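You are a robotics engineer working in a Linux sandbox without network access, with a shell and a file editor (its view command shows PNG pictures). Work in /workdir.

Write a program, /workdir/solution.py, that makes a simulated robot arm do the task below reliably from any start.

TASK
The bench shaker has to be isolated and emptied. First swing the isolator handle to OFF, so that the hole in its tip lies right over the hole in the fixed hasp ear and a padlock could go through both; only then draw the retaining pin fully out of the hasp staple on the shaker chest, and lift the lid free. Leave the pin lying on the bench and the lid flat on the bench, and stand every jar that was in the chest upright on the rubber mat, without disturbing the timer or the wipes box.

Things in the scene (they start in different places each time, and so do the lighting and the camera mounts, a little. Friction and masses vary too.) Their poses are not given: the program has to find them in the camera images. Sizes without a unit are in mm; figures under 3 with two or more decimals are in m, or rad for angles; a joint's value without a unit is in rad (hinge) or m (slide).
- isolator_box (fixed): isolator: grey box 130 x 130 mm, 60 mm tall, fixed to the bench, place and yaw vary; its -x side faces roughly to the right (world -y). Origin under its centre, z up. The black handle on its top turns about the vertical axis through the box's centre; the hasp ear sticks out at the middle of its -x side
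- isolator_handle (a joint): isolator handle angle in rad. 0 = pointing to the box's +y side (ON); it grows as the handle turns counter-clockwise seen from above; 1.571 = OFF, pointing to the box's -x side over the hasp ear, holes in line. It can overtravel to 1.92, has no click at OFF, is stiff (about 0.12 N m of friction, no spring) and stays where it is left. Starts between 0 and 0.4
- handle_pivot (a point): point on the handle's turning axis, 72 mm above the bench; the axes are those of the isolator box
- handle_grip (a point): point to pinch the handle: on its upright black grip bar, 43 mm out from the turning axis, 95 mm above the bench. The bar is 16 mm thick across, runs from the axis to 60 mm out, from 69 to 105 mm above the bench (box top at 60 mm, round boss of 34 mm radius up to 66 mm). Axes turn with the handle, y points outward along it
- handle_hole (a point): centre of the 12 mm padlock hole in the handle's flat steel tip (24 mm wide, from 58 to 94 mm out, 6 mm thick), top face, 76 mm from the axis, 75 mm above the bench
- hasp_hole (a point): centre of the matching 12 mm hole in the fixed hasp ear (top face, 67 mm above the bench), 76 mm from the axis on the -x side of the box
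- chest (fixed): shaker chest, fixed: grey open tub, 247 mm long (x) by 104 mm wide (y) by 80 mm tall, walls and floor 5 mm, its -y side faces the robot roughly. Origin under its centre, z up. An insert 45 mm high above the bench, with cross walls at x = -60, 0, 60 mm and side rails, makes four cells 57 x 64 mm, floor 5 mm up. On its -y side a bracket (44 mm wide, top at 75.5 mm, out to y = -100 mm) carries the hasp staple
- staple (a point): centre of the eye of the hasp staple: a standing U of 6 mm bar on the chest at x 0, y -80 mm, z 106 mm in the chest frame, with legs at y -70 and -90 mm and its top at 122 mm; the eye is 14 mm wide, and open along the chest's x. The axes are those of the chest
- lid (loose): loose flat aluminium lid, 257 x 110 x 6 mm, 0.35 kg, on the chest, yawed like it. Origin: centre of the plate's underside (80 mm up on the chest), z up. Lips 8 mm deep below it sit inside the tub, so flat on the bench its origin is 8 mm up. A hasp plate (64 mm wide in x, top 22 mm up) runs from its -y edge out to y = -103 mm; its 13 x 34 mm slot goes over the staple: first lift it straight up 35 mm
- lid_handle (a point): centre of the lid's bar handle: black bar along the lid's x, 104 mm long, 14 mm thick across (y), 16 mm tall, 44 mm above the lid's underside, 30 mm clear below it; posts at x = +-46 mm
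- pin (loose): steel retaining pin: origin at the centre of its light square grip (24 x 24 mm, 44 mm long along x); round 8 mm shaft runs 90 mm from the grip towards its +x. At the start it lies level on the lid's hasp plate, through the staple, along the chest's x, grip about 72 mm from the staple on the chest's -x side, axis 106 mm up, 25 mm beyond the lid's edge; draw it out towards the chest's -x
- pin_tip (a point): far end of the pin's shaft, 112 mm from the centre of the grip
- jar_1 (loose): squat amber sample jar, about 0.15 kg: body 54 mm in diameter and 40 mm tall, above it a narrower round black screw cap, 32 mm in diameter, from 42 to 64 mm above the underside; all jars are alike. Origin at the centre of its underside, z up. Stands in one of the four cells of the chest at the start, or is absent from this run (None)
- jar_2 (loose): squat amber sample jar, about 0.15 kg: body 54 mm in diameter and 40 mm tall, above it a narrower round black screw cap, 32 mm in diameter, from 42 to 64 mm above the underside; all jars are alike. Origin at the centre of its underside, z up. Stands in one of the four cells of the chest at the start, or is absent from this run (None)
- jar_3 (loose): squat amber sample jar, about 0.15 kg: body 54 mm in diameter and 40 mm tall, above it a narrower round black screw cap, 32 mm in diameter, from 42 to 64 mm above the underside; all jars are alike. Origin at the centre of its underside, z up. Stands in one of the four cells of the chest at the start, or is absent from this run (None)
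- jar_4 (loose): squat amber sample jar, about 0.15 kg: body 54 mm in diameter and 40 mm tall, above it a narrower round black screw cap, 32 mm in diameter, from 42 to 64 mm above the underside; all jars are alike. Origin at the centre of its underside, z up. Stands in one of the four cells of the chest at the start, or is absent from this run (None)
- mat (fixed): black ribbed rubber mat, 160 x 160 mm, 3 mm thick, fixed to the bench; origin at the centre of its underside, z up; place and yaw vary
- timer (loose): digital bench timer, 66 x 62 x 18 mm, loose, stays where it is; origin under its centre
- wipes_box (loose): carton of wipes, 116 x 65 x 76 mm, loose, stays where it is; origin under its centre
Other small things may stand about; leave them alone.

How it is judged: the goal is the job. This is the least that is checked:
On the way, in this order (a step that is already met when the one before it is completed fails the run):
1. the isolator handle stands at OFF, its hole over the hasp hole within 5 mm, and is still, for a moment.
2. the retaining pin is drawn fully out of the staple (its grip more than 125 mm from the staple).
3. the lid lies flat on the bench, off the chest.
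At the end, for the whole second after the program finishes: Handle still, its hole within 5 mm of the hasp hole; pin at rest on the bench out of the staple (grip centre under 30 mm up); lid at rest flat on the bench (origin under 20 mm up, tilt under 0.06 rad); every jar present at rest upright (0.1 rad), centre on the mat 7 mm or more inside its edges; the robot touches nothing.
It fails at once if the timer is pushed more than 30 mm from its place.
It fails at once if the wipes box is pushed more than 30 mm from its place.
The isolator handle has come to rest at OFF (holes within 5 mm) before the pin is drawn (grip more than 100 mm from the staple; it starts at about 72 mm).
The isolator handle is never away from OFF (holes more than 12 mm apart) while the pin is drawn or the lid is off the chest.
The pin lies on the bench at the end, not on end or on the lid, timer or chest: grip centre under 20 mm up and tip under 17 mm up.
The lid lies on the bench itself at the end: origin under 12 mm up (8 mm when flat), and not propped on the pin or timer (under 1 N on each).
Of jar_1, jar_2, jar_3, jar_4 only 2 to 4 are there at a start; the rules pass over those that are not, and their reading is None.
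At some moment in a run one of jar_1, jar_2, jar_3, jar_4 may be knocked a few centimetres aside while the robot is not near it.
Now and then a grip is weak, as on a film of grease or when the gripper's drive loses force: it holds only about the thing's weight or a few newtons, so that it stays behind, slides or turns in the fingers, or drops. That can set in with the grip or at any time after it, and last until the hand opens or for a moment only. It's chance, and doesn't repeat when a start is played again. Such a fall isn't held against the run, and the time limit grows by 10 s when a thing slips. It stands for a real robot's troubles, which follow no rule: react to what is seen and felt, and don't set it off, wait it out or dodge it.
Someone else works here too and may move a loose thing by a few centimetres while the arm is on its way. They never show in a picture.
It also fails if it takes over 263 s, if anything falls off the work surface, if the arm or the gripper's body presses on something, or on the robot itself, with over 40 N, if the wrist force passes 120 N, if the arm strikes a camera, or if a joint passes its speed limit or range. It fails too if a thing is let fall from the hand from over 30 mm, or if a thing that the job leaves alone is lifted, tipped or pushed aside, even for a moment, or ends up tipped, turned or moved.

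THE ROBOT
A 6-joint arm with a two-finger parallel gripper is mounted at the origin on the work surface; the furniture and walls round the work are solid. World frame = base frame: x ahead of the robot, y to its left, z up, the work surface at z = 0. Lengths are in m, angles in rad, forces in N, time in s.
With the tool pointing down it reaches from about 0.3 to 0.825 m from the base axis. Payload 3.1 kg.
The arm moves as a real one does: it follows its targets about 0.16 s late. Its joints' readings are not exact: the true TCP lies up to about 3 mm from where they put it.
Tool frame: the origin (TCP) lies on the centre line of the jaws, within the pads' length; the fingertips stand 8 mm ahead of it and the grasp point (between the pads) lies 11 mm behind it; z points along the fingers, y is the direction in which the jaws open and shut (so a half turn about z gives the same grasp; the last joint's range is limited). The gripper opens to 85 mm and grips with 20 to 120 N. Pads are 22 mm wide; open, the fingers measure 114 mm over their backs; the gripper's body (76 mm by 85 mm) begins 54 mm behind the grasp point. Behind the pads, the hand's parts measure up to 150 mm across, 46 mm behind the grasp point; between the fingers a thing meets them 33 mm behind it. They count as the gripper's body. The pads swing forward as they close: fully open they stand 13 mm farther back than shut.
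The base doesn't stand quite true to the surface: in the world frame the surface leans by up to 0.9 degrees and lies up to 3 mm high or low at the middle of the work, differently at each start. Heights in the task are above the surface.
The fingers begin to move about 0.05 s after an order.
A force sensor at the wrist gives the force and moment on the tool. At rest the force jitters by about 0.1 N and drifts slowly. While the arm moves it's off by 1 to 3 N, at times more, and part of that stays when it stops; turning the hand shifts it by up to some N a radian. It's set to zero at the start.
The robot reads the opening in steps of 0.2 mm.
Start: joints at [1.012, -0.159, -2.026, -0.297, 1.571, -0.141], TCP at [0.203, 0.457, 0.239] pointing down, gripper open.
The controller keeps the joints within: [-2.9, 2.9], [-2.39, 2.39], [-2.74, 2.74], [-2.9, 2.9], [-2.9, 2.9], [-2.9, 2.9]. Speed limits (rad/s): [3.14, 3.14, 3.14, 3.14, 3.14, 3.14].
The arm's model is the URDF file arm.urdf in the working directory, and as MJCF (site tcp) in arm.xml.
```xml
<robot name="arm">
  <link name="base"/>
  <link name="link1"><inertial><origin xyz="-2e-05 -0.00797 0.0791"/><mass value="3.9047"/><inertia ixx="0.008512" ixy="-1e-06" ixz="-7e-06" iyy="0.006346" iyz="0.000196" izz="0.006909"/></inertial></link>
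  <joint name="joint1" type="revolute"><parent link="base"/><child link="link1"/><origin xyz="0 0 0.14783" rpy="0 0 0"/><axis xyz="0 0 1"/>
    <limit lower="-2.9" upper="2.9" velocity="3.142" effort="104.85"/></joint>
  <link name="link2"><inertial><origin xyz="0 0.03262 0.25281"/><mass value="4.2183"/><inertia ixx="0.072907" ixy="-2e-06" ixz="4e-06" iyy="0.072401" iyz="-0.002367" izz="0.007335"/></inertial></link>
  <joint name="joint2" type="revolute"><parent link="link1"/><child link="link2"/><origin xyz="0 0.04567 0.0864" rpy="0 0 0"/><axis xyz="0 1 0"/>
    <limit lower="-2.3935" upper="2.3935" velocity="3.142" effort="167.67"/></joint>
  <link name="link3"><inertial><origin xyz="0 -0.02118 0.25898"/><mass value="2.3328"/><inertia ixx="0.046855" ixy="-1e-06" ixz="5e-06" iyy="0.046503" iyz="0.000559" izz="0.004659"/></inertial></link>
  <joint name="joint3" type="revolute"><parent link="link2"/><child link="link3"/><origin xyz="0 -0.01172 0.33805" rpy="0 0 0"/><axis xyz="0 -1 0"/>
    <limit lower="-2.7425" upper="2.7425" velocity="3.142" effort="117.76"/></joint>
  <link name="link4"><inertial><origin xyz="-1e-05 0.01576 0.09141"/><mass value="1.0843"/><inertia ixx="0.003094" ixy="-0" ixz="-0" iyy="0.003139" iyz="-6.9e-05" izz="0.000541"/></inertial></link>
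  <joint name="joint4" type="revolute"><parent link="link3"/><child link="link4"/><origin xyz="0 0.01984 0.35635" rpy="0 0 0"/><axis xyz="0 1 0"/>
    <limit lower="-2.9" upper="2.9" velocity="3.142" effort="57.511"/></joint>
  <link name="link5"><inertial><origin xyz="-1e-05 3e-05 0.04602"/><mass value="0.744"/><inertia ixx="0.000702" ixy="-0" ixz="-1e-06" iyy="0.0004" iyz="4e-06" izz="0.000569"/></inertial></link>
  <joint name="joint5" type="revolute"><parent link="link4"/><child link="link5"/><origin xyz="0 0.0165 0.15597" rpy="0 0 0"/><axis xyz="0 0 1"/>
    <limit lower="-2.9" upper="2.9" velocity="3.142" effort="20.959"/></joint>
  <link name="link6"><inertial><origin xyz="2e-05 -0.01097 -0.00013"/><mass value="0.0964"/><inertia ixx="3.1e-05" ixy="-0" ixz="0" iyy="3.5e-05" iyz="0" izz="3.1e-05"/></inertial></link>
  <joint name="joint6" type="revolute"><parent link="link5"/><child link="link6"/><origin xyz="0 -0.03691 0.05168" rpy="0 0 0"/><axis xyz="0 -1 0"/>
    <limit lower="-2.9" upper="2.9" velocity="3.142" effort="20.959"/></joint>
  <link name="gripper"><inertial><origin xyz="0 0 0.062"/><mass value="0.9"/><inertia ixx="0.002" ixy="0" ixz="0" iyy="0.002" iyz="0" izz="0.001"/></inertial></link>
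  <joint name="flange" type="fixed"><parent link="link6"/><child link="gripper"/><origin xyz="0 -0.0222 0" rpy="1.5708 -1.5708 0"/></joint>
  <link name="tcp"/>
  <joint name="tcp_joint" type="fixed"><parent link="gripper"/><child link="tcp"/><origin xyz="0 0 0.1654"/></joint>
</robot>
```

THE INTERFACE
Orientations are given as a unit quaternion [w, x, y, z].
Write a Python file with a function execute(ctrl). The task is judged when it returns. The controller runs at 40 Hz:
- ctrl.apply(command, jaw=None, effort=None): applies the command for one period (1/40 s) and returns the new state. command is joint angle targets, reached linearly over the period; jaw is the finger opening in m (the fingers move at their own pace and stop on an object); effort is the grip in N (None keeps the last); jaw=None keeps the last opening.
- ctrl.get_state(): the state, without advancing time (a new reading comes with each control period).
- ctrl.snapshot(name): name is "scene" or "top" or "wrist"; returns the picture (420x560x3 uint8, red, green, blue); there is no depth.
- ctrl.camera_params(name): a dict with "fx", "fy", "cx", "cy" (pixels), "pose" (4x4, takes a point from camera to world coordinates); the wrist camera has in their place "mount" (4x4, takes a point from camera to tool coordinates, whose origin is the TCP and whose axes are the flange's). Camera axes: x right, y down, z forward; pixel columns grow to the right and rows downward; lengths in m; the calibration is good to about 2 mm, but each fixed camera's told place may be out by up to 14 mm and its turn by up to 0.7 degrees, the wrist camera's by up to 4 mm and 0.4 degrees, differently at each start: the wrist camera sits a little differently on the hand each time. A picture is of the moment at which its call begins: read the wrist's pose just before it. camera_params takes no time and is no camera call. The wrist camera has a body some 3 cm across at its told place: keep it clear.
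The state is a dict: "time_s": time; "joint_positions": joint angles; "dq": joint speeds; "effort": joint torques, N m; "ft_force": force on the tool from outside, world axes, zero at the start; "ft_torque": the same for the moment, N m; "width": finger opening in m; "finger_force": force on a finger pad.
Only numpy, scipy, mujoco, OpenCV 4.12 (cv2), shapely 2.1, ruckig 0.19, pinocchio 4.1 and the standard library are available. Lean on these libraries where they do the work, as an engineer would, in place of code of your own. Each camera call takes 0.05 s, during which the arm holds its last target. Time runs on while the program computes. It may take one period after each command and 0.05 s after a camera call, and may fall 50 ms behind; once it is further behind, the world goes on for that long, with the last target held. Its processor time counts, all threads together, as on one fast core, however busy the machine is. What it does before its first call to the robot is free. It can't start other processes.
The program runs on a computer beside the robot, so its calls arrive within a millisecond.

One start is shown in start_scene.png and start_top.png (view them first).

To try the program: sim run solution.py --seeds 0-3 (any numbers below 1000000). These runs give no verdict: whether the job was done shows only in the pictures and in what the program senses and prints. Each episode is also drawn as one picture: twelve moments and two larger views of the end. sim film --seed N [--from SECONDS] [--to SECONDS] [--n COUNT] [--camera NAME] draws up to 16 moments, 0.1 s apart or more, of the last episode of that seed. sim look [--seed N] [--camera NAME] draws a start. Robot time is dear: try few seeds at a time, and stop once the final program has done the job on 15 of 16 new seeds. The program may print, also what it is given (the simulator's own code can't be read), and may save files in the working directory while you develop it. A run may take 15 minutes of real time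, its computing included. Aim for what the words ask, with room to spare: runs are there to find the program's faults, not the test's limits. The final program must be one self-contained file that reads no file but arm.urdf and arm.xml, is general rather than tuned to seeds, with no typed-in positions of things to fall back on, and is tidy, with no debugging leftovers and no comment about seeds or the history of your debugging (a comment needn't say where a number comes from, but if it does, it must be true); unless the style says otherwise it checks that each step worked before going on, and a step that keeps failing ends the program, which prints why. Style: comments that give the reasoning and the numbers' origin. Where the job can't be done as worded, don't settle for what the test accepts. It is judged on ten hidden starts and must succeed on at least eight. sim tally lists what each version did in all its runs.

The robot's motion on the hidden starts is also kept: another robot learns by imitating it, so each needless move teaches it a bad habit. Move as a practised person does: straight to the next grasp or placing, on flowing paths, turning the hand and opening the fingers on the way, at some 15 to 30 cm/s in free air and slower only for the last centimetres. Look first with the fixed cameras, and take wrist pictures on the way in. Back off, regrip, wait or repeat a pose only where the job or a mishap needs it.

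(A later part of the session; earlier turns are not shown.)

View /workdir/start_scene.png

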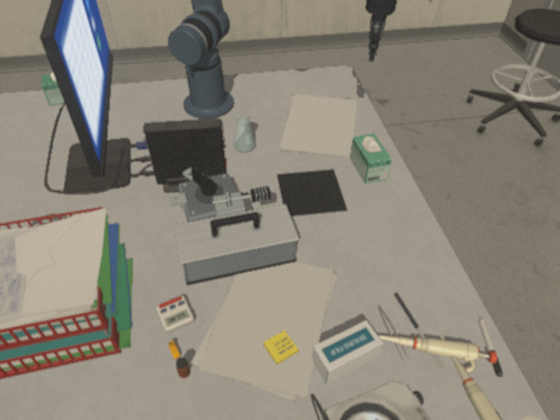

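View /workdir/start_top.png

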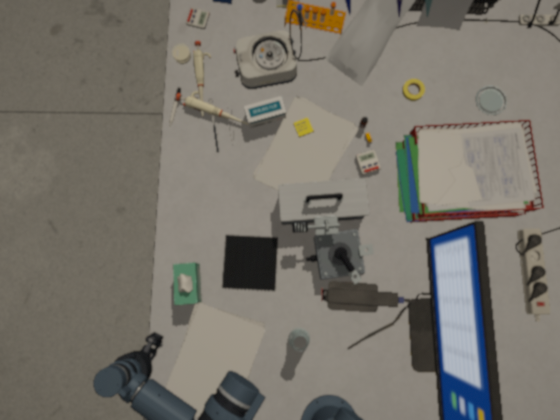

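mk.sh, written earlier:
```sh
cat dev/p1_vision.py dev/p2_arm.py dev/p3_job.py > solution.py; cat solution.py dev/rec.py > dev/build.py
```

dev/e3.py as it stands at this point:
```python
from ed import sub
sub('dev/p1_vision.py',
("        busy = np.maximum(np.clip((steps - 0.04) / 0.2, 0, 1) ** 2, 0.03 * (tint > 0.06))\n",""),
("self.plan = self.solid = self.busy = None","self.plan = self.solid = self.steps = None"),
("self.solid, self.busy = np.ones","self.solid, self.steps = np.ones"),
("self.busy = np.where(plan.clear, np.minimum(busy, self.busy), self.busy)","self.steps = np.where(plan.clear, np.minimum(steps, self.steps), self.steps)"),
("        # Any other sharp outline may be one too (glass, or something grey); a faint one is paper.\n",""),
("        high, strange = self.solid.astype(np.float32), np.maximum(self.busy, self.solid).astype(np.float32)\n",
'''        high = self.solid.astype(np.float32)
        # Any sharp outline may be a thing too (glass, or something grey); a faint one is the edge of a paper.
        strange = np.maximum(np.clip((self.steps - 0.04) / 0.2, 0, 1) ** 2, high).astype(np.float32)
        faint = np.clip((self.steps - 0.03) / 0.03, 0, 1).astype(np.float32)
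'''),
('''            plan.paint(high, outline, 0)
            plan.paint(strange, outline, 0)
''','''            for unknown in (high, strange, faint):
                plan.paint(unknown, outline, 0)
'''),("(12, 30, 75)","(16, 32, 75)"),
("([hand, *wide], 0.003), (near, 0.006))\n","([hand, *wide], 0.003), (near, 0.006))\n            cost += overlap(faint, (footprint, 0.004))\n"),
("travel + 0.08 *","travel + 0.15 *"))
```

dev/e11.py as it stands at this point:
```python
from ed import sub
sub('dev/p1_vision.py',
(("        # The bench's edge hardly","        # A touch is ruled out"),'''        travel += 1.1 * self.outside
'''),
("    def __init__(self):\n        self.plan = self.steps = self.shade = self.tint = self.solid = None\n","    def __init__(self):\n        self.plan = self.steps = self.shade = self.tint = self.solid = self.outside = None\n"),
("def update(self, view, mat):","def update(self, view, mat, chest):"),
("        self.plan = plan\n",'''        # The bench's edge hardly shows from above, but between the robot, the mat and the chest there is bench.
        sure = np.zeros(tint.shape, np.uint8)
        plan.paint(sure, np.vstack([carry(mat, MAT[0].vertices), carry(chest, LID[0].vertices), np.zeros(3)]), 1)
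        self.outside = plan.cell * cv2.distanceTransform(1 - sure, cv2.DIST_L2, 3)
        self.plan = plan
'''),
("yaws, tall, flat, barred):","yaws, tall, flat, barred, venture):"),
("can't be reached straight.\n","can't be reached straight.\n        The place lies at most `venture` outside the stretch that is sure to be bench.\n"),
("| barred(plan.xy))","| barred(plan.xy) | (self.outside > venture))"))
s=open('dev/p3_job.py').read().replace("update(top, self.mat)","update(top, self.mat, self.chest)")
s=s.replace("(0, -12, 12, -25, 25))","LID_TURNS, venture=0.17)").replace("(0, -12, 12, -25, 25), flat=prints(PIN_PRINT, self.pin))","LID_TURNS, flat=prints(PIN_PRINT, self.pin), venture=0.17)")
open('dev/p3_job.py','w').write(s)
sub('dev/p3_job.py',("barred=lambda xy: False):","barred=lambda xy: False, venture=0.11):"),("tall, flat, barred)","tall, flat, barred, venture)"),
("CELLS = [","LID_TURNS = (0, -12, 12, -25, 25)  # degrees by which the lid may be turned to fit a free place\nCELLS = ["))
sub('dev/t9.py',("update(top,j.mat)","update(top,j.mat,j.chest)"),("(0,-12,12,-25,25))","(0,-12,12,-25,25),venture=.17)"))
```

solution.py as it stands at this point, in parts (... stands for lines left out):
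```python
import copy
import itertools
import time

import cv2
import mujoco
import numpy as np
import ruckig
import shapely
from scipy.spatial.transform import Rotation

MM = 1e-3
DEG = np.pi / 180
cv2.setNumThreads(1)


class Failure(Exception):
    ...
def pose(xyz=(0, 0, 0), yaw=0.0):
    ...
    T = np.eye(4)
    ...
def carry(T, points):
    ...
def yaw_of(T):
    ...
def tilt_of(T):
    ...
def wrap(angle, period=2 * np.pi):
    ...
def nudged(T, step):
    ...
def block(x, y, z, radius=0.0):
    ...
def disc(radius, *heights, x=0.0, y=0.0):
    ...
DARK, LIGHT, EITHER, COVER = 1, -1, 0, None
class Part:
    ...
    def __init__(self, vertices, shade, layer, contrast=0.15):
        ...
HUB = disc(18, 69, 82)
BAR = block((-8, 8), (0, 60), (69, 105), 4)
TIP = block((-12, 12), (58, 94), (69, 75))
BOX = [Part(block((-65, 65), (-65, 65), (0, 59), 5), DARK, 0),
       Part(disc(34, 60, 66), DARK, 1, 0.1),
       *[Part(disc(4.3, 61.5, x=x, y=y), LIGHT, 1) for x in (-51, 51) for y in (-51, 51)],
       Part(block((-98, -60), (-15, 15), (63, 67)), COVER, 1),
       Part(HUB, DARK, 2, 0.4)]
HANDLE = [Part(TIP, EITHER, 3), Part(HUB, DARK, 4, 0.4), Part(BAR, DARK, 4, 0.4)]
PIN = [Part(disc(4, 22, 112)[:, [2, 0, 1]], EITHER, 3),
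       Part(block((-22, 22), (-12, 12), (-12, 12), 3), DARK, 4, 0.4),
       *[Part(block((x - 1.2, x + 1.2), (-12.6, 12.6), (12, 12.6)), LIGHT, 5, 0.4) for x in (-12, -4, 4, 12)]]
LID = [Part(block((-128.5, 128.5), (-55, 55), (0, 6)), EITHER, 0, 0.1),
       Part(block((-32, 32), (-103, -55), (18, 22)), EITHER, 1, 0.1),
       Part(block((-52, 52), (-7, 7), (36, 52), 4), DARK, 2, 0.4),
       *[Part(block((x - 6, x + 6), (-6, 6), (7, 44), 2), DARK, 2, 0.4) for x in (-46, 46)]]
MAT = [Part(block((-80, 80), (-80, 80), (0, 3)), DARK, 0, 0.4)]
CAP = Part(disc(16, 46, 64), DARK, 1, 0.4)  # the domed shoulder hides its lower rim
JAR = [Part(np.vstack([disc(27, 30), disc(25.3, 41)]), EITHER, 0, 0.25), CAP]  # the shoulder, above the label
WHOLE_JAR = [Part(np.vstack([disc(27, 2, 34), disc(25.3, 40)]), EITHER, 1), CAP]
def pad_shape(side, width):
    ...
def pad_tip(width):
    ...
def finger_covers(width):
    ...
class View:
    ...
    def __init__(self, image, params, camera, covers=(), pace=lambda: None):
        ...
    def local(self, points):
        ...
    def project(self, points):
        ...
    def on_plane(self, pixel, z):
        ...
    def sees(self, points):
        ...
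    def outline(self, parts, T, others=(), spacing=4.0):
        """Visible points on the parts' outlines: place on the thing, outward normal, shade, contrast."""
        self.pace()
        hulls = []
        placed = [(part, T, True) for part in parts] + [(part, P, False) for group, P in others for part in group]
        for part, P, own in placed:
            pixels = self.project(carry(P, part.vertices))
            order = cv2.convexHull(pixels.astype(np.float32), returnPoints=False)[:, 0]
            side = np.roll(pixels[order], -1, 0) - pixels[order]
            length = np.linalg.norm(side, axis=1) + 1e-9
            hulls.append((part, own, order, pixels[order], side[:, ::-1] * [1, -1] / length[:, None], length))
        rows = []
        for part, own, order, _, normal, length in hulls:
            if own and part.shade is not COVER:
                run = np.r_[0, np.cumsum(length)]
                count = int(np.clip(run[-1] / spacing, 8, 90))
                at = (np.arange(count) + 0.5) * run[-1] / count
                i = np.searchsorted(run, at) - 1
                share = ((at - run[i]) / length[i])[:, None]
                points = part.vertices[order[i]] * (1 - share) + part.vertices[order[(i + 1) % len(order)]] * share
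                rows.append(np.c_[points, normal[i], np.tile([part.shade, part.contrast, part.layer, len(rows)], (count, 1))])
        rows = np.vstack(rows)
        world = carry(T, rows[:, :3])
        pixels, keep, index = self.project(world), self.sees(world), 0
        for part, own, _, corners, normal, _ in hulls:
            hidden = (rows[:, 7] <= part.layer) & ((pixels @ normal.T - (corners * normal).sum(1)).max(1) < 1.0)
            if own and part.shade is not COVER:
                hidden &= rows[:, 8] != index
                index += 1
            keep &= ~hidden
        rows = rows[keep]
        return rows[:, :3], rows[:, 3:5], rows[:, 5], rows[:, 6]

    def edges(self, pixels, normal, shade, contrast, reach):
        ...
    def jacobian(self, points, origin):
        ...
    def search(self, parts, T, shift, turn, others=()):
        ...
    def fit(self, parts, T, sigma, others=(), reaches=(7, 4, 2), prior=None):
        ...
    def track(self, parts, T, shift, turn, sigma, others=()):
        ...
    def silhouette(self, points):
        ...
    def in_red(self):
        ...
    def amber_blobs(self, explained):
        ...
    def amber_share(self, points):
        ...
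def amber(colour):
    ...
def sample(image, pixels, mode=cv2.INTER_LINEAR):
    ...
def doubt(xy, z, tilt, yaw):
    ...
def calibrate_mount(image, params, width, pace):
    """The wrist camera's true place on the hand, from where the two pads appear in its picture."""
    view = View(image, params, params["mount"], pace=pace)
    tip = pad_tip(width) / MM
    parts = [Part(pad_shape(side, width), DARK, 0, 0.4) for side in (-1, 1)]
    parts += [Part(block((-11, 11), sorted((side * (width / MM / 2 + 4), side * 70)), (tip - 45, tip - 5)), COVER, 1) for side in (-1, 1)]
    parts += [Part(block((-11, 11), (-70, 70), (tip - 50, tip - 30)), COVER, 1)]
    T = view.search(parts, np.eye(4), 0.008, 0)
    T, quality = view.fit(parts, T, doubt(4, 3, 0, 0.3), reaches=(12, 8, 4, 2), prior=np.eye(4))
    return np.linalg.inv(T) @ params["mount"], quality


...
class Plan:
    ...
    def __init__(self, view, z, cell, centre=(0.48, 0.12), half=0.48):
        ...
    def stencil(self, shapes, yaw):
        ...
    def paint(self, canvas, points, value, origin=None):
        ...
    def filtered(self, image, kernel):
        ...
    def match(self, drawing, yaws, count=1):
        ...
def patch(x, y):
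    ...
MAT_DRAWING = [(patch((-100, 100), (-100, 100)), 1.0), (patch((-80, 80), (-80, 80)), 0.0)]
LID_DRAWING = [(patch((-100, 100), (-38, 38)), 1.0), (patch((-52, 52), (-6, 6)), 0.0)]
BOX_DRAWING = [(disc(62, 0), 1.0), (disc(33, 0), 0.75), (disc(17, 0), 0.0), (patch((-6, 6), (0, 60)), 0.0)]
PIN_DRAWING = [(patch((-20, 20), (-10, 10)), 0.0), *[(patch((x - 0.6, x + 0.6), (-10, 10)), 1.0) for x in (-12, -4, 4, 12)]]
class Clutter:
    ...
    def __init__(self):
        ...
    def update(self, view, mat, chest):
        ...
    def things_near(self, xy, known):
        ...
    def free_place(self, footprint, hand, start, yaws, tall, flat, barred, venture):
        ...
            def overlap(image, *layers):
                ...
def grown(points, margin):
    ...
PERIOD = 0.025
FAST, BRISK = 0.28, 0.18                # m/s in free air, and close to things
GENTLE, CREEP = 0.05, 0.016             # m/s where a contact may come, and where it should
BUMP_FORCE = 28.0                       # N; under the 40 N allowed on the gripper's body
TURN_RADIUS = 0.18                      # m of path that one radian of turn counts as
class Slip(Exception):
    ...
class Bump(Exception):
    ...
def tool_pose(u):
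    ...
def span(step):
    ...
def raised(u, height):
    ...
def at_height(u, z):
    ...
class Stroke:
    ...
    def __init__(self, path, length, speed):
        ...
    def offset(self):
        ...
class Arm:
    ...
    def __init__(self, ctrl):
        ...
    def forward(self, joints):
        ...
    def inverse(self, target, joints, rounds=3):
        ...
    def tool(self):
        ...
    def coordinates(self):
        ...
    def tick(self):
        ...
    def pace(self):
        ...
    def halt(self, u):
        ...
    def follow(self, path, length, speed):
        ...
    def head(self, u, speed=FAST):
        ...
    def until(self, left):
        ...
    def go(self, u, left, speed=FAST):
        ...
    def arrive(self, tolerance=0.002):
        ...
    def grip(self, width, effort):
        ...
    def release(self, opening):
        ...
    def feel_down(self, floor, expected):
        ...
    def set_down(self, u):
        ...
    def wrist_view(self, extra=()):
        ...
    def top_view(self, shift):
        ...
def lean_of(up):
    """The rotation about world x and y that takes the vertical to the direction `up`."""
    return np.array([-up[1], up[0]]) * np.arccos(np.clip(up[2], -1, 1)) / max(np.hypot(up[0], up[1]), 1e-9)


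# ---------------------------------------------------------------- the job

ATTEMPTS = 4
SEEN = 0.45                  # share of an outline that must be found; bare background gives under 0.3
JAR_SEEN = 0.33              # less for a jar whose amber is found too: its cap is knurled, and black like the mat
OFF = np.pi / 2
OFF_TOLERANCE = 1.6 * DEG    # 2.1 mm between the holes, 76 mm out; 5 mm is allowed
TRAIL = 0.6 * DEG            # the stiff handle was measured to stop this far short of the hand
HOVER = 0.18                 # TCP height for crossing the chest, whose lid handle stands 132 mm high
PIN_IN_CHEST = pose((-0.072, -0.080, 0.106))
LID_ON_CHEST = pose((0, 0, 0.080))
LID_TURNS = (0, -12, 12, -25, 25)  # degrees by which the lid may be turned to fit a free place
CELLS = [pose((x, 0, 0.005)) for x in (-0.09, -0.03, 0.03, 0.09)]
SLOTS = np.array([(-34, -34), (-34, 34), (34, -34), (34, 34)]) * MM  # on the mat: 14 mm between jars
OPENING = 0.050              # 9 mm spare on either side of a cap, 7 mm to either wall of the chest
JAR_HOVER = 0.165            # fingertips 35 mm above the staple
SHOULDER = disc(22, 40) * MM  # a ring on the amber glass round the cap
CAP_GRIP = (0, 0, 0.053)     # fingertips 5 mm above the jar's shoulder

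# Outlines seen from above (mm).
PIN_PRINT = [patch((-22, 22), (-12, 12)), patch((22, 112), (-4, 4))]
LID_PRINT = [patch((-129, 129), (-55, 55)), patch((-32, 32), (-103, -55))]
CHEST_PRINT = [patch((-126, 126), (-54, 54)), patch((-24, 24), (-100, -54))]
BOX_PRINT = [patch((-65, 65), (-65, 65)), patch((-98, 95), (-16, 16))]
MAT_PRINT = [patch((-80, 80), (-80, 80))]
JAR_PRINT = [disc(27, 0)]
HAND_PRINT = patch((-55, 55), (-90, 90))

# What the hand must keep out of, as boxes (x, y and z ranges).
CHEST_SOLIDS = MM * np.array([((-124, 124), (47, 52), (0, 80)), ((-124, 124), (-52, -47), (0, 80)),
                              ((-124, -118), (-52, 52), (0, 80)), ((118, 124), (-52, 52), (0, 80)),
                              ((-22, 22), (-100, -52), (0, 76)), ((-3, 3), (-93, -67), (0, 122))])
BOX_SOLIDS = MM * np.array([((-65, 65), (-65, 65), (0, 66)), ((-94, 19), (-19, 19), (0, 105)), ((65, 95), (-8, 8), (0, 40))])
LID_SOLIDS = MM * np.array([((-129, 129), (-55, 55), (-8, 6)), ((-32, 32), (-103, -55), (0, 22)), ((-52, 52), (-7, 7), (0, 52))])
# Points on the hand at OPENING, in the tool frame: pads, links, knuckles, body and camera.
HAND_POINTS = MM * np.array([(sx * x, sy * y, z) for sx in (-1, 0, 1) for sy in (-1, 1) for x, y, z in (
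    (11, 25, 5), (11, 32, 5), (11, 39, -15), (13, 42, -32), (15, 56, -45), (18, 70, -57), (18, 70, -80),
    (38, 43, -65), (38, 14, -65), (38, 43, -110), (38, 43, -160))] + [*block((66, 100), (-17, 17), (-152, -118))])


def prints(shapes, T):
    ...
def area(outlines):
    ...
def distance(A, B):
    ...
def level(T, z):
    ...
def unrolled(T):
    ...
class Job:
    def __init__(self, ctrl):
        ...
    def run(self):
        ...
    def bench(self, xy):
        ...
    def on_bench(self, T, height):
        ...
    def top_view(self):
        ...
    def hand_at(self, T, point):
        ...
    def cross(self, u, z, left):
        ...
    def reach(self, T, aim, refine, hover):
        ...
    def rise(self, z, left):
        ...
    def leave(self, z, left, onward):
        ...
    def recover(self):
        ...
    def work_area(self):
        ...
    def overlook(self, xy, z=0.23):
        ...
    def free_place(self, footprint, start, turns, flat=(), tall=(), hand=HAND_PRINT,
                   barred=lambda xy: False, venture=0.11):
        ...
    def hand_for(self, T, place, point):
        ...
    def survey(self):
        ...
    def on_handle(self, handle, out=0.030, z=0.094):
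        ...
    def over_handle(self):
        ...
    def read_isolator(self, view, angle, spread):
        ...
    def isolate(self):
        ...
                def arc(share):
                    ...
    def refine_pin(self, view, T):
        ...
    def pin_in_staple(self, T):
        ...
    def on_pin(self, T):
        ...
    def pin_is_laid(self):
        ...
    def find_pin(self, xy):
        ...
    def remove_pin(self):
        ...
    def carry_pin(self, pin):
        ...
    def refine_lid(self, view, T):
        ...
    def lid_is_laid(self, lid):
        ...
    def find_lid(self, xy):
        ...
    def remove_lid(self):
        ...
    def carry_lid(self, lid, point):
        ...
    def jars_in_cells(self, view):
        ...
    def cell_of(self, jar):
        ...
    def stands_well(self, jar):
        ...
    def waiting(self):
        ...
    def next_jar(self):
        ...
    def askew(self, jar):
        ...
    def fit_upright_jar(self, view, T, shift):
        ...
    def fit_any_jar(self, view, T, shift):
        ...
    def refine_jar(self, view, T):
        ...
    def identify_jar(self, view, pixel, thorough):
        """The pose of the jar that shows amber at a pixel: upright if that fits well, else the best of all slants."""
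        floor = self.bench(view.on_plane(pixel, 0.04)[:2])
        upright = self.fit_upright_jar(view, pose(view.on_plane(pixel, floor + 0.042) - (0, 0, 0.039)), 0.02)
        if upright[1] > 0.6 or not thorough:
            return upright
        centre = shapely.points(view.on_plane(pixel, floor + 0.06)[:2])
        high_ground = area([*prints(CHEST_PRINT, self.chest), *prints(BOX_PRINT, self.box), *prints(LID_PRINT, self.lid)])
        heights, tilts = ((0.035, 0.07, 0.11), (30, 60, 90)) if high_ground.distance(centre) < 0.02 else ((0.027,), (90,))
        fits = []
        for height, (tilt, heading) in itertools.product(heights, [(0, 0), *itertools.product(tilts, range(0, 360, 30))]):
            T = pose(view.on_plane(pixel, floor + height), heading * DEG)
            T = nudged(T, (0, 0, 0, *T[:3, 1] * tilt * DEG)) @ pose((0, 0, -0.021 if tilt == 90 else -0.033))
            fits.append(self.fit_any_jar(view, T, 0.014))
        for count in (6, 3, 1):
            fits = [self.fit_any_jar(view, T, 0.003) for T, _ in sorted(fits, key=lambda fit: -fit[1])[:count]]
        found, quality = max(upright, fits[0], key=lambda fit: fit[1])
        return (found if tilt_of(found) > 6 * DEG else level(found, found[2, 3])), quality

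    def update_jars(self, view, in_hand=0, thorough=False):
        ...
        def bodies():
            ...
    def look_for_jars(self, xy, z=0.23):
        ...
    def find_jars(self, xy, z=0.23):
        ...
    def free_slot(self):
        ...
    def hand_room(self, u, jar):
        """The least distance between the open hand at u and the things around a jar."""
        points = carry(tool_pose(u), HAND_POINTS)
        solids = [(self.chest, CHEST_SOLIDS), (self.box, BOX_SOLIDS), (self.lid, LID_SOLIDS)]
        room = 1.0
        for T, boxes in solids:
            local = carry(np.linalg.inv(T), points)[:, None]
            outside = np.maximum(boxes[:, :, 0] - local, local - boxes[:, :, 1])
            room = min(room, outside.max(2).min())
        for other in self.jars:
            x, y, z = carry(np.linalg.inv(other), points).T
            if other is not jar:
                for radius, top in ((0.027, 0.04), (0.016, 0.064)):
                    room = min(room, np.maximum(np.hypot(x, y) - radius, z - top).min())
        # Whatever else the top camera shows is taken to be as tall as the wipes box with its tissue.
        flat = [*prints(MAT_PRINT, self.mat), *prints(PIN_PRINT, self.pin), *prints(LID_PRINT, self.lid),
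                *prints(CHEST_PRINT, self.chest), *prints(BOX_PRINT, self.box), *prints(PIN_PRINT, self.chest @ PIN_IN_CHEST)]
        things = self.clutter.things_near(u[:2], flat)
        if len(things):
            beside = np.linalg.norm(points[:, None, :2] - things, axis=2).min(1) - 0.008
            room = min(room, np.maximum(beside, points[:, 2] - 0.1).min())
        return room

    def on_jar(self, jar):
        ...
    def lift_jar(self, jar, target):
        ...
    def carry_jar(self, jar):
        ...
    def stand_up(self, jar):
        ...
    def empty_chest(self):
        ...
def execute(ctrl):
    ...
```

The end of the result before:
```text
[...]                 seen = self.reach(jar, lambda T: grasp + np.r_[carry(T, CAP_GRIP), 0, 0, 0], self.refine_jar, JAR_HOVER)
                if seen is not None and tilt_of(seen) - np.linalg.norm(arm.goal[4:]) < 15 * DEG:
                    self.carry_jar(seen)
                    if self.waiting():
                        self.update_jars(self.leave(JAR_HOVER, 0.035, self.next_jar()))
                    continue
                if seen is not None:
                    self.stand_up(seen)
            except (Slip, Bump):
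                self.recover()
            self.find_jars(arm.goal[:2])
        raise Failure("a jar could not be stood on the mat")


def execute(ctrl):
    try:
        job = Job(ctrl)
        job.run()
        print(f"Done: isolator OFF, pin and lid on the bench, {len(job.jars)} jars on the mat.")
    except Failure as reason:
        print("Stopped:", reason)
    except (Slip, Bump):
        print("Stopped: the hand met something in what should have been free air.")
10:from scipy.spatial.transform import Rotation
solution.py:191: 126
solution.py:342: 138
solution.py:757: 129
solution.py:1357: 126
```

```bash
cd /workdir && ls -lt data | head -40; ls /tmp/bash_jobs.*/ | wc -l; grep -rl "film_18_2" /tmp/bash_jobs.*/*/stdout | head; sim film --seed 3 --n 16 --camera top
```

View /workdir/pics/film_18_3.png

```text
total 559720
-rw-r--r-- 1 agent agent  9785381 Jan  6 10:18 run_1799230707_913.pkl
-rw-r--r-- 1 agent agent   171268 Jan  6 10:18 hole_1799230690890548197.png
-rw-r--r-- 1 agent agent 10735404 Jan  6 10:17 run_1799230656_38.pkl
-rw-r--r-- 1 agent agent   185902 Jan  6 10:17 hole_1799230638472381677.png
-rw-r--r-- 1 agent agent 27474906 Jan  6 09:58 run_1799229516_239.pkl
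-rw-r--r-- 1 agent agent 18604581 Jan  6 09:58 run_1799229485_881.pkl
-rw-r--r-- 1 agent agent 24526337 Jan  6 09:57 run_1799229443_302.pkl
-rw-r--r-- 1 agent agent 24529654 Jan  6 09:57 run_1799229429_894.pkl
-rw-r--r-- 1 agent agent 21571485 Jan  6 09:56 run_1799229417_175.pkl
-rw-r--r-- 1 agent agent 18616798 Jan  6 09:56 run_1799229400_429.pkl
-rw-r--r-- 1 agent agent 18614183 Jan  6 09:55 run_1799229323_563.pkl
drwxr-xr-x 2 agent agent     4096 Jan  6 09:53 tops
-rw-r--r-- 1 agent agent 28471154 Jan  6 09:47 run_1799228876_572.pkl
-rw-r--r-- 1 agent agent 31284706 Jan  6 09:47 run_1799228869_553.pkl
-rw-r--r-- 1 agent agent 55050100 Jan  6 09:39 run_1799228387_195.pkl
-rw-r--r-- 1 agent agent 25348128 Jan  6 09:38 run_1799228319_490.pkl
-rw-r--r-- 1 agent agent 24530668 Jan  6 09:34 run_1799228068.pkl
-rw-r--r-- 1 agent agent 52259311 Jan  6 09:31 run_1799227904.pkl
-rw-r--r-- 1 agent agent 24509069 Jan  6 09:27 run_1799227625.pkl
-rw-r--r-- 1 agent agent 24507679 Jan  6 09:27 run_1799227620.pkl
-rw-r--r-- 1 agent agent 21539215 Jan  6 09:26 run_1799227615.pkl
-rw-r--r-- 1 agent agent 25385133 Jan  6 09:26 run_1799227608.pkl
-rw-r--r-- 1 agent agent 17676052 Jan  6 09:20 run_1799227254.pkl
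-rw-r--r-- 1 agent agent 14500816 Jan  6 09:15 run_1799226924.pkl
-rw-r--r-- 1 agent agent 18369159 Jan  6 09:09 run_1799226542.pkl
-rw-r--r-- 1 agent agent  2118260 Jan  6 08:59 start_1799225969731146508.pkl
-rw-r--r-- 1 agent agent  2118260 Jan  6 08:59 start_1799225963539919871.pkl
-rw-r--r-- 1 agent agent  2118260 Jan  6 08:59 start_1799225961938025165.pkl
-rw-r--r-- 1 agent agent  2118260 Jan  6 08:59 start_1799225961393257223.pkl
-rw-r--r-- 1 agent agent  2118260 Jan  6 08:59 start_1799225960119034891.pkl
-rw-r--r-- 1 agent agent  2118260 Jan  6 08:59 start_1799225952407942867.pkl
-rw-r--r-- 1 agent agent  2118260 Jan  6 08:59 start_1799225951543403671.pkl
-rw-r--r-- 1 agent agent  2118260 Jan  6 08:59 start_1799225951482292389.pkl
-rw-r--r-- 1 agent agent  2118260 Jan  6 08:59 start_1799225951409472680.pkl
-rw-r--r-- 1 agent agent  9400981 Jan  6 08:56 survey_1799225781.pkl
-rw-r--r-- 1 agent agent  6351683 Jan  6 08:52 probe_1799225531410.pkl
1
picture: /workdir/pics/part_2_3.png
```

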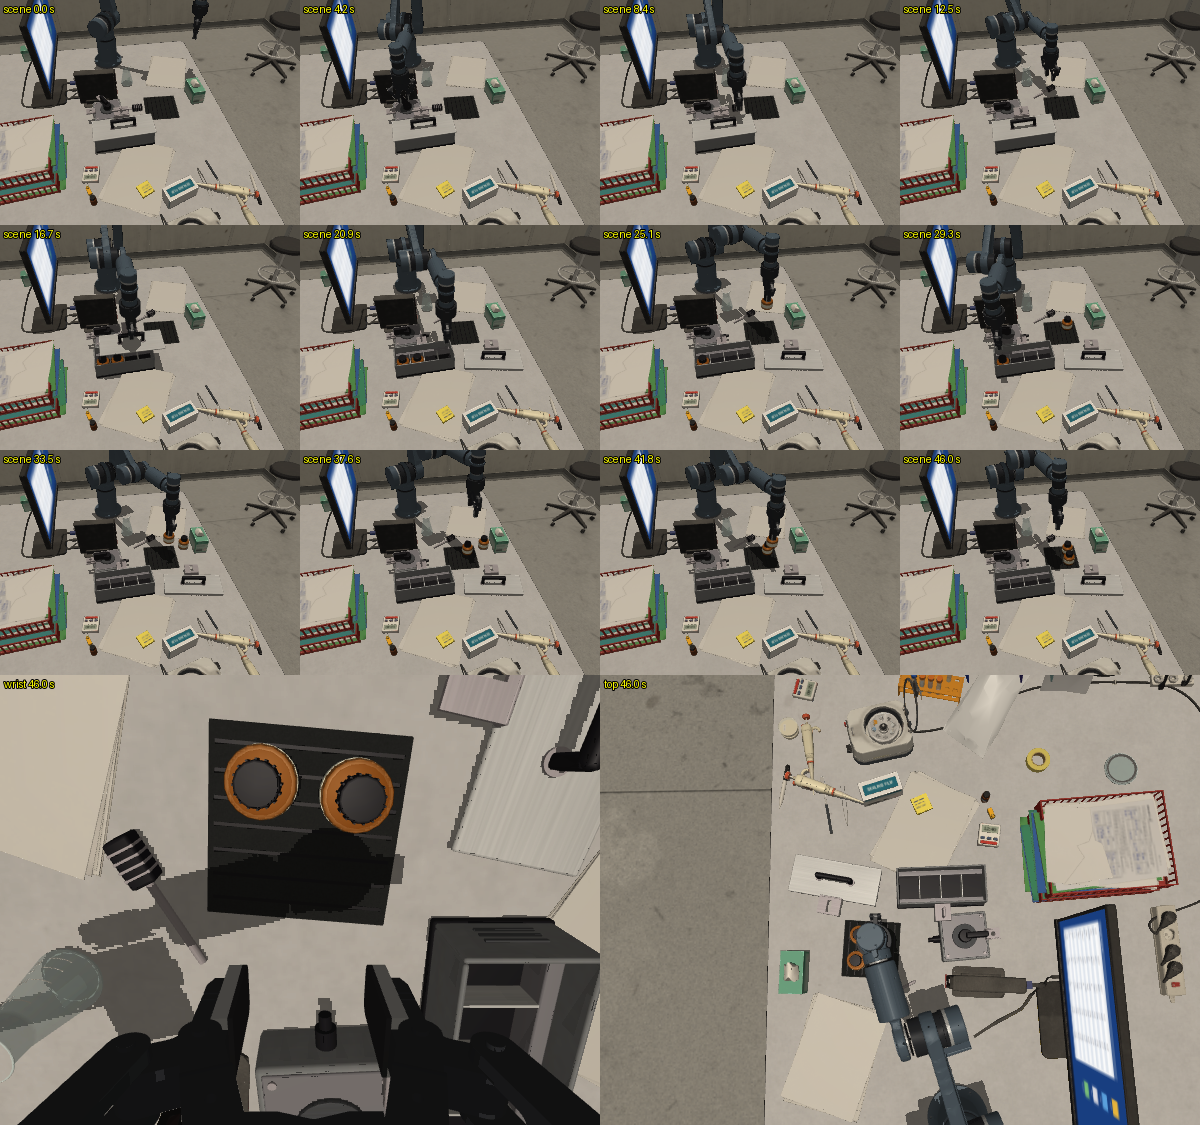

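View /workdir/pics/part_2_3.png

```bash
cd /workdir && cat dev/rec.py; for s in 2 4 5; do sim film --seed $s --n 2 --camera top; done; sim film --seed 3 --n 2 --camera top
```

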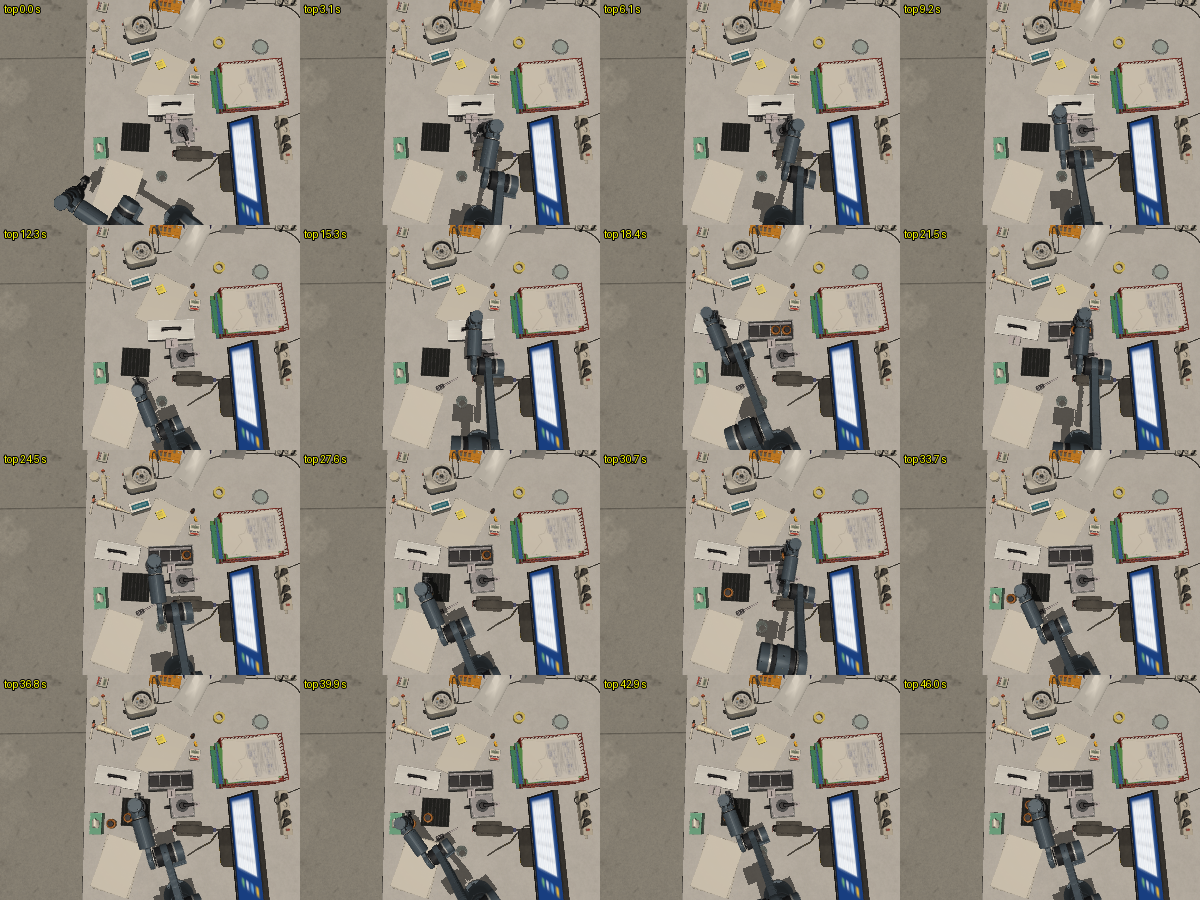

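```text

# ---- development wrapper: records pictures and states
import pickle as _pk, traceback as _tb
def S(T): return f"{np.round(T[:3,3]*1000,1)} yaw {np.degrees(np.arctan2(T[1,0],T[0,0])):.2f} tilt {np.round(np.degrees(T[:2,2]),1)}"
_REC=dict(log=[],views=[],fits=[])
_vi=View.__init__
def _init(self,image,params,camera,*a,**k):
    _vi(self,image,params,camera,*a,**k);self.idx=len(_REC['views']);_REC['views'].append((image,params,camera,self.clear,_REC['log'][-1][0]['time_s'] if _REC['log'] else 0))
View.__init__=_init
_vf=View.fit
def _fit(self,parts,T,*a,**k):
    r=_vf(self,parts,T,*a,**k);_REC['fits'].append((self.idx,next((n for n,v in globals().items() if v is parts),None),r[0],r[1]));return r
View.fit=_fit
_tick=Arm.tick
def _t(self):
    try:
        if 'FAULT' in globals(): FAULT(self)
        _tick(self)
    finally: _REC['log'].append((self.state,self.command.copy(),self.tool()[:3,3]))
Arm.tick=_t
_ex=execute
def execute(ctrl):
    try: _ex(ctrl)
    except BaseException: print(_tb.format_exc()[-700:])
    name=f"data/run_{time.time_ns()//10**9}_{time.time_ns()%997}.pkl";_pk.dump(_REC,open(name,'wb'));print(name)
def _wrap(cls,name,show):
    f=getattr(cls,name)
    def g(self,*a,**k):
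        r=f(self,*a,**k);print(f"{_REC['log'][-1][0]['time_s']:.1f}",name,show(self,r));return r
    setattr(cls,name,g)
_wrap(Job,'recover',lambda s,r:np.round(s.arm.goal[:3],3))
_wrap(Job,'find_pin',lambda s,r:S(r));_wrap(Job,'find_lid',lambda s,r:S(r))
_wrap(Job,'find_jars',lambda s,r:[S(j) for j in s.jars]);_wrap(Job,'identify_jar',lambda s,r:(S(r[0]),round(r[1],2)))
_wrap(Job,'isolate',lambda s,r:round(wrap(yaw_of(s.handle)-yaw_of(s.box))/DEG,2))
_wrap(Job,'remove_pin',lambda s,r:S(s.pin));_wrap(Job,'remove_lid',lambda s,r:(S(s.lid),len(s.jars)))
_wrap(Job,'empty_chest',lambda s,r:[np.round(carry(np.linalg.inv(s.mat),j[:3,3])*1e3).tolist() for j in s.jars])
picture: /workdir/pics/part_3_2.png
picture: /workdir/pics/part_4_4.png
picture: /workdir/pics/part_5_5.png
picture: /workdir/pics/part_6_3.png
```

```bash
cd /workdir && sim film --seed 3 --from 31 --to 37 --n 16 --camera scene; sim film --seed 3 --from 31 --to 37 --n 16 --camera top; sim film --seed 3 --from 30.5 --to 33.5 --n 16 --camera wrist
```

```text
picture: /workdir/pics/part_7_3.png
picture: /workdir/pics/part_8_3.png
picture: /workdir/pics/part_9_3.png
```

View /workdir/pics/part_7_3.png

View /workdir/pics/part_8_3.png

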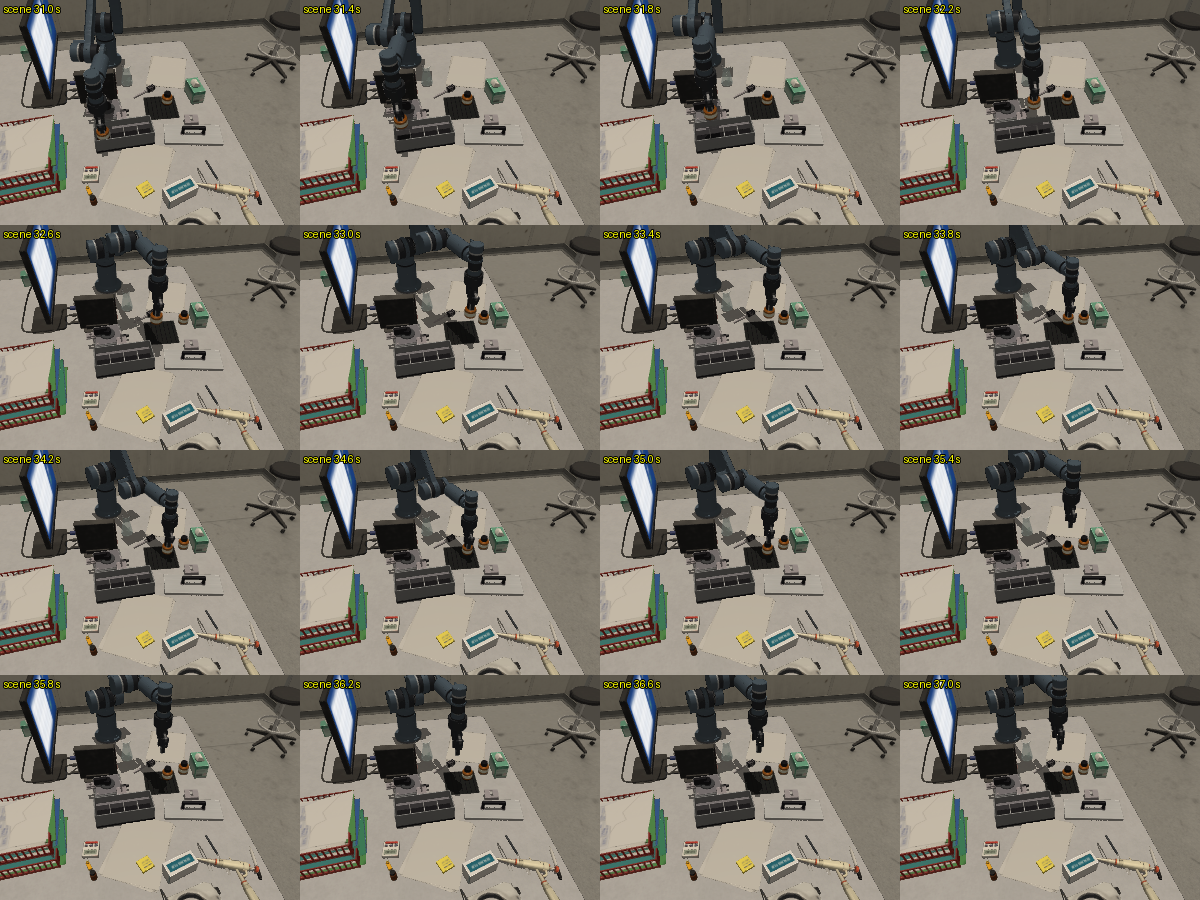

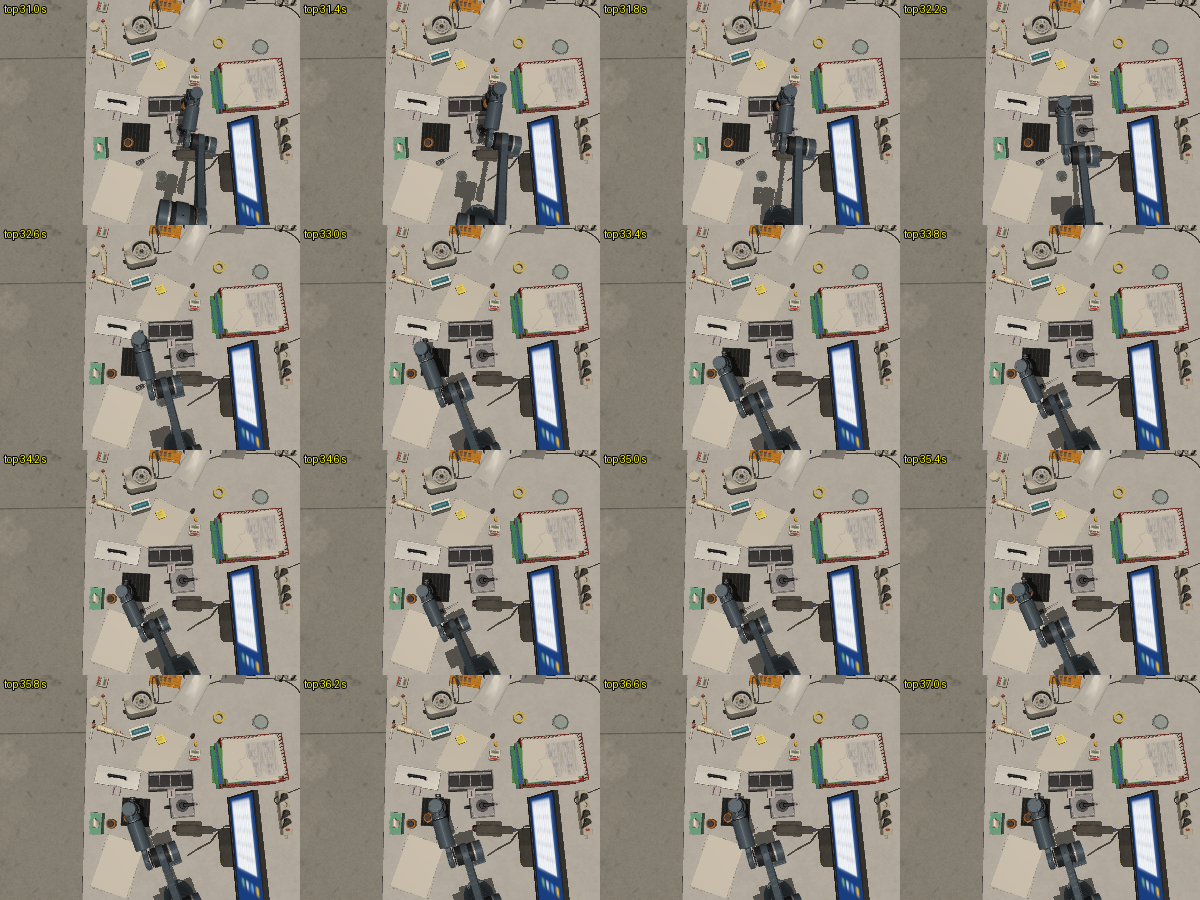

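```bash
cd /workdir && sim film --seed 3 --from 32.1 --to 32.7 --n 7 --camera scene
```

```text
picture: /workdir/pics/part_10_3.png
```

View /workdir/pics/part_10_3.png

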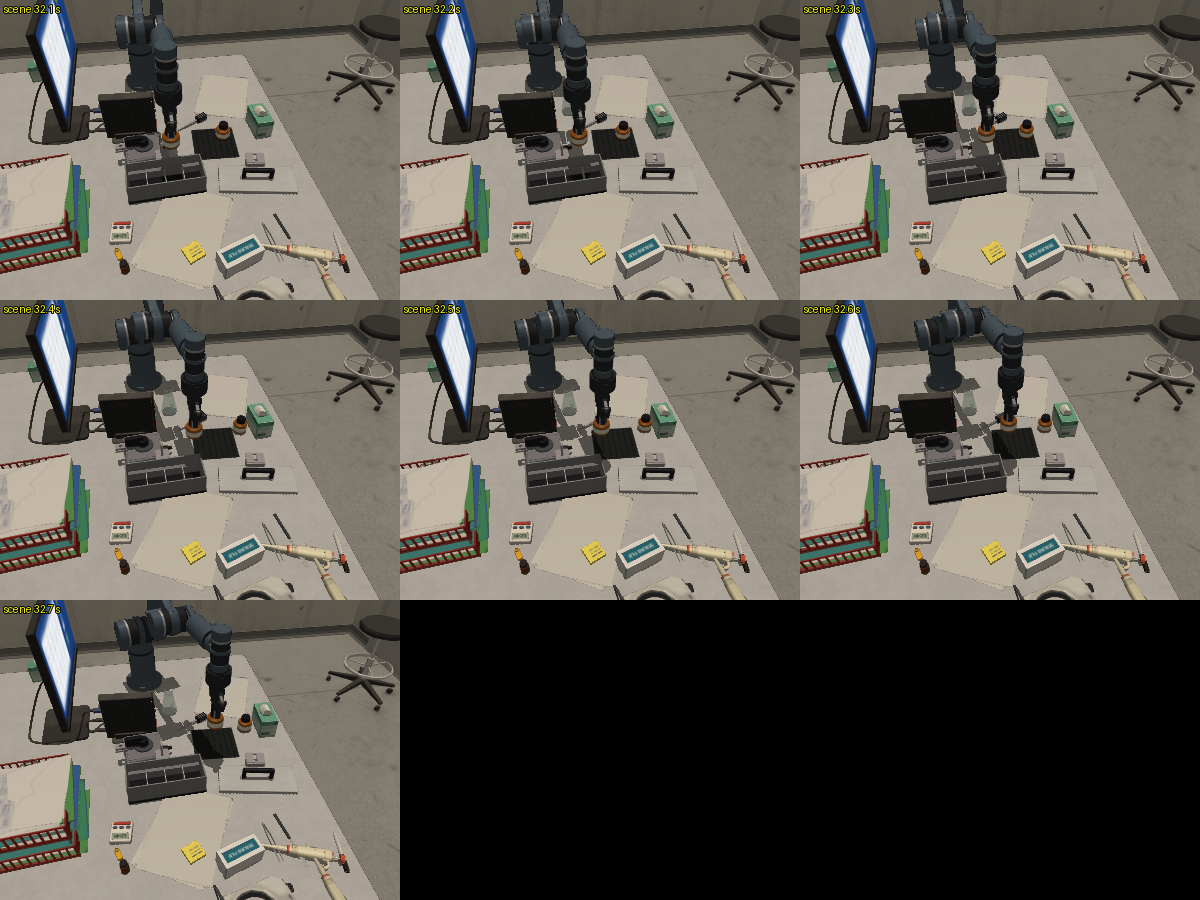

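```bash
cd /workdir && cat dev/ed.py && python - <<'E'
import re
def sub(f,a,b):
    s=open(f).read(); assert s.count(a)==1,(f,a,s.count(a)); open(f,'w').write(s.replace(a,b))
v='dev/p1_vision.py'
sub(v,'from scipy.spatial.transform import Rotation\n','')
sub(v,'import copy\n','''"""Isolate the bench shaker and empty it: handle to OFF, pin out, lid off, jars onto the mat.

The top camera finds the things roughly and shows where the bench is free.  Wrist pictures taken on
the way in fix each pose, by fitting the thing's known outline to the edges in the picture, and
pictures taken on the way out check the result.  The finger opening reveals a slip and the wrist
force a touch; after a mishap the thing is looked for and the step is tried again.

Poses are 4x4 matrices in the world frame; lengths are in m unless marked as mm.
"""
import copy
''')
sub(v,'''                rows.append(np.c_[points, normal[i], np.tile([part.shade, part.contrast, part.layer, len(rows)], (count, 1))])''',
'''                traits = np.tile([part.shade, part.contrast, part.layer, len(rows)], (count, 1))
                rows.append(np.c_[points, normal[i], traits])''')
sub(v,'''    parts += [Part(block((-11, 11), sorted((side * (width / MM / 2 + 4), side * 70)), (tip - 45, tip - 5)), COVER, 1) for side in (-1, 1)]
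''','''    # The linkages hide the pads' backs and roots.
    parts += [Part(block((-11, 11), sorted((side * (width / MM / 2 + 4), side * 70)), (tip - 45, tip - 5)), COVER, 1)
              for side in (-1, 1)]
''')
j='dev/p3_job.py'
sub(j,'''((-94, 19), (-19, 19), (0, 105)), ((65, 95), (-8, 8), (0, 40))])''','''((-94, 19), (-19, 19), (0, 105)),
                            ((65, 95), (-8, 8), (0, 40))])''')
sub(j,'''                *prints(CHEST_PRINT, self.chest), *prints(BOX_PRINT, self.box), *prints(PIN_PRINT, self.chest @ PIN_IN_CHEST)]''',
'''                *prints(CHEST_PRINT, self.chest), *prints(BOX_PRINT, self.box),
                *prints(PIN_PRINT, self.chest @ PIN_IN_CHEST)]''')
E
sh dev/mk.sh && python -m pyflakes solution.py 2>&1 | head; python -c "import solution" && md5sum solution.py && sim run solution.py --seeds 200-203
```

```text
def sub(f,*pairs):
    s=open(f).read()
    for a,b in pairs:
        if isinstance(a,tuple):
            i=s.index(a[0]);j=s.index(a[1],i);s=s[:i]+b+s[j:]
        else:
            assert s.count(a)==1,(s.count(a),a);s=s.replace(a,b)
    open(f,'w').write(s)
f41b19cf63662d8f43623c10b848fc9f  solution.py
seed 200: ran (3.65 s)
  peaks (forces smoothed over 0.04 s; joint_speed as a share of its limit): {'wrist_N': 3.62, 'joint_speed': 0.22}
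  printed:
    Stopped: the wrist camera cannot make out the isolator and its handle
seed 201: ran (54.9 s)
  peaks (forces smoothed over 0.04 s; joint_speed as a share of its limit): {'wrist_N': 16.29, 'joint_speed': 0.44}; upsets: ['jar_3 knocked at 10.7 s']
  printed:
    Done: isolator OFF, pin and lid on the bench, 4 jars on the mat.
seed 202: ran (50.6 s)
  peaks (forces smoothed over 0.04 s; joint_speed as a share of its limit): {'wrist_N': 16.99, 'joint_speed': 0.43}; upsets: ['jar_1 knocked at 31.6 s']
  printed:
    Done: isolator OFF, pin and lid on the bench, 4 jars on the mat.
seed 203: ran (4.38 s)
  peaks (forces smoothed over 0.04 s; joint_speed as a share of its limit): {'wrist_N': 3.78, 'joint_speed': 0.26}
  printed:
    Stopped: the wrist camera cannot make out the isolator and its handle
seed 200 drawn, picture: /workdir/pics/film_38_200.png
seed 201 drawn, picture: /workdir/pics/film_38_201.png
seed 202 drawn, picture: /workdir/pics/film_38_202.png
seed 203 drawn, picture: /workdir/pics/film_38_203.png
4 run
```

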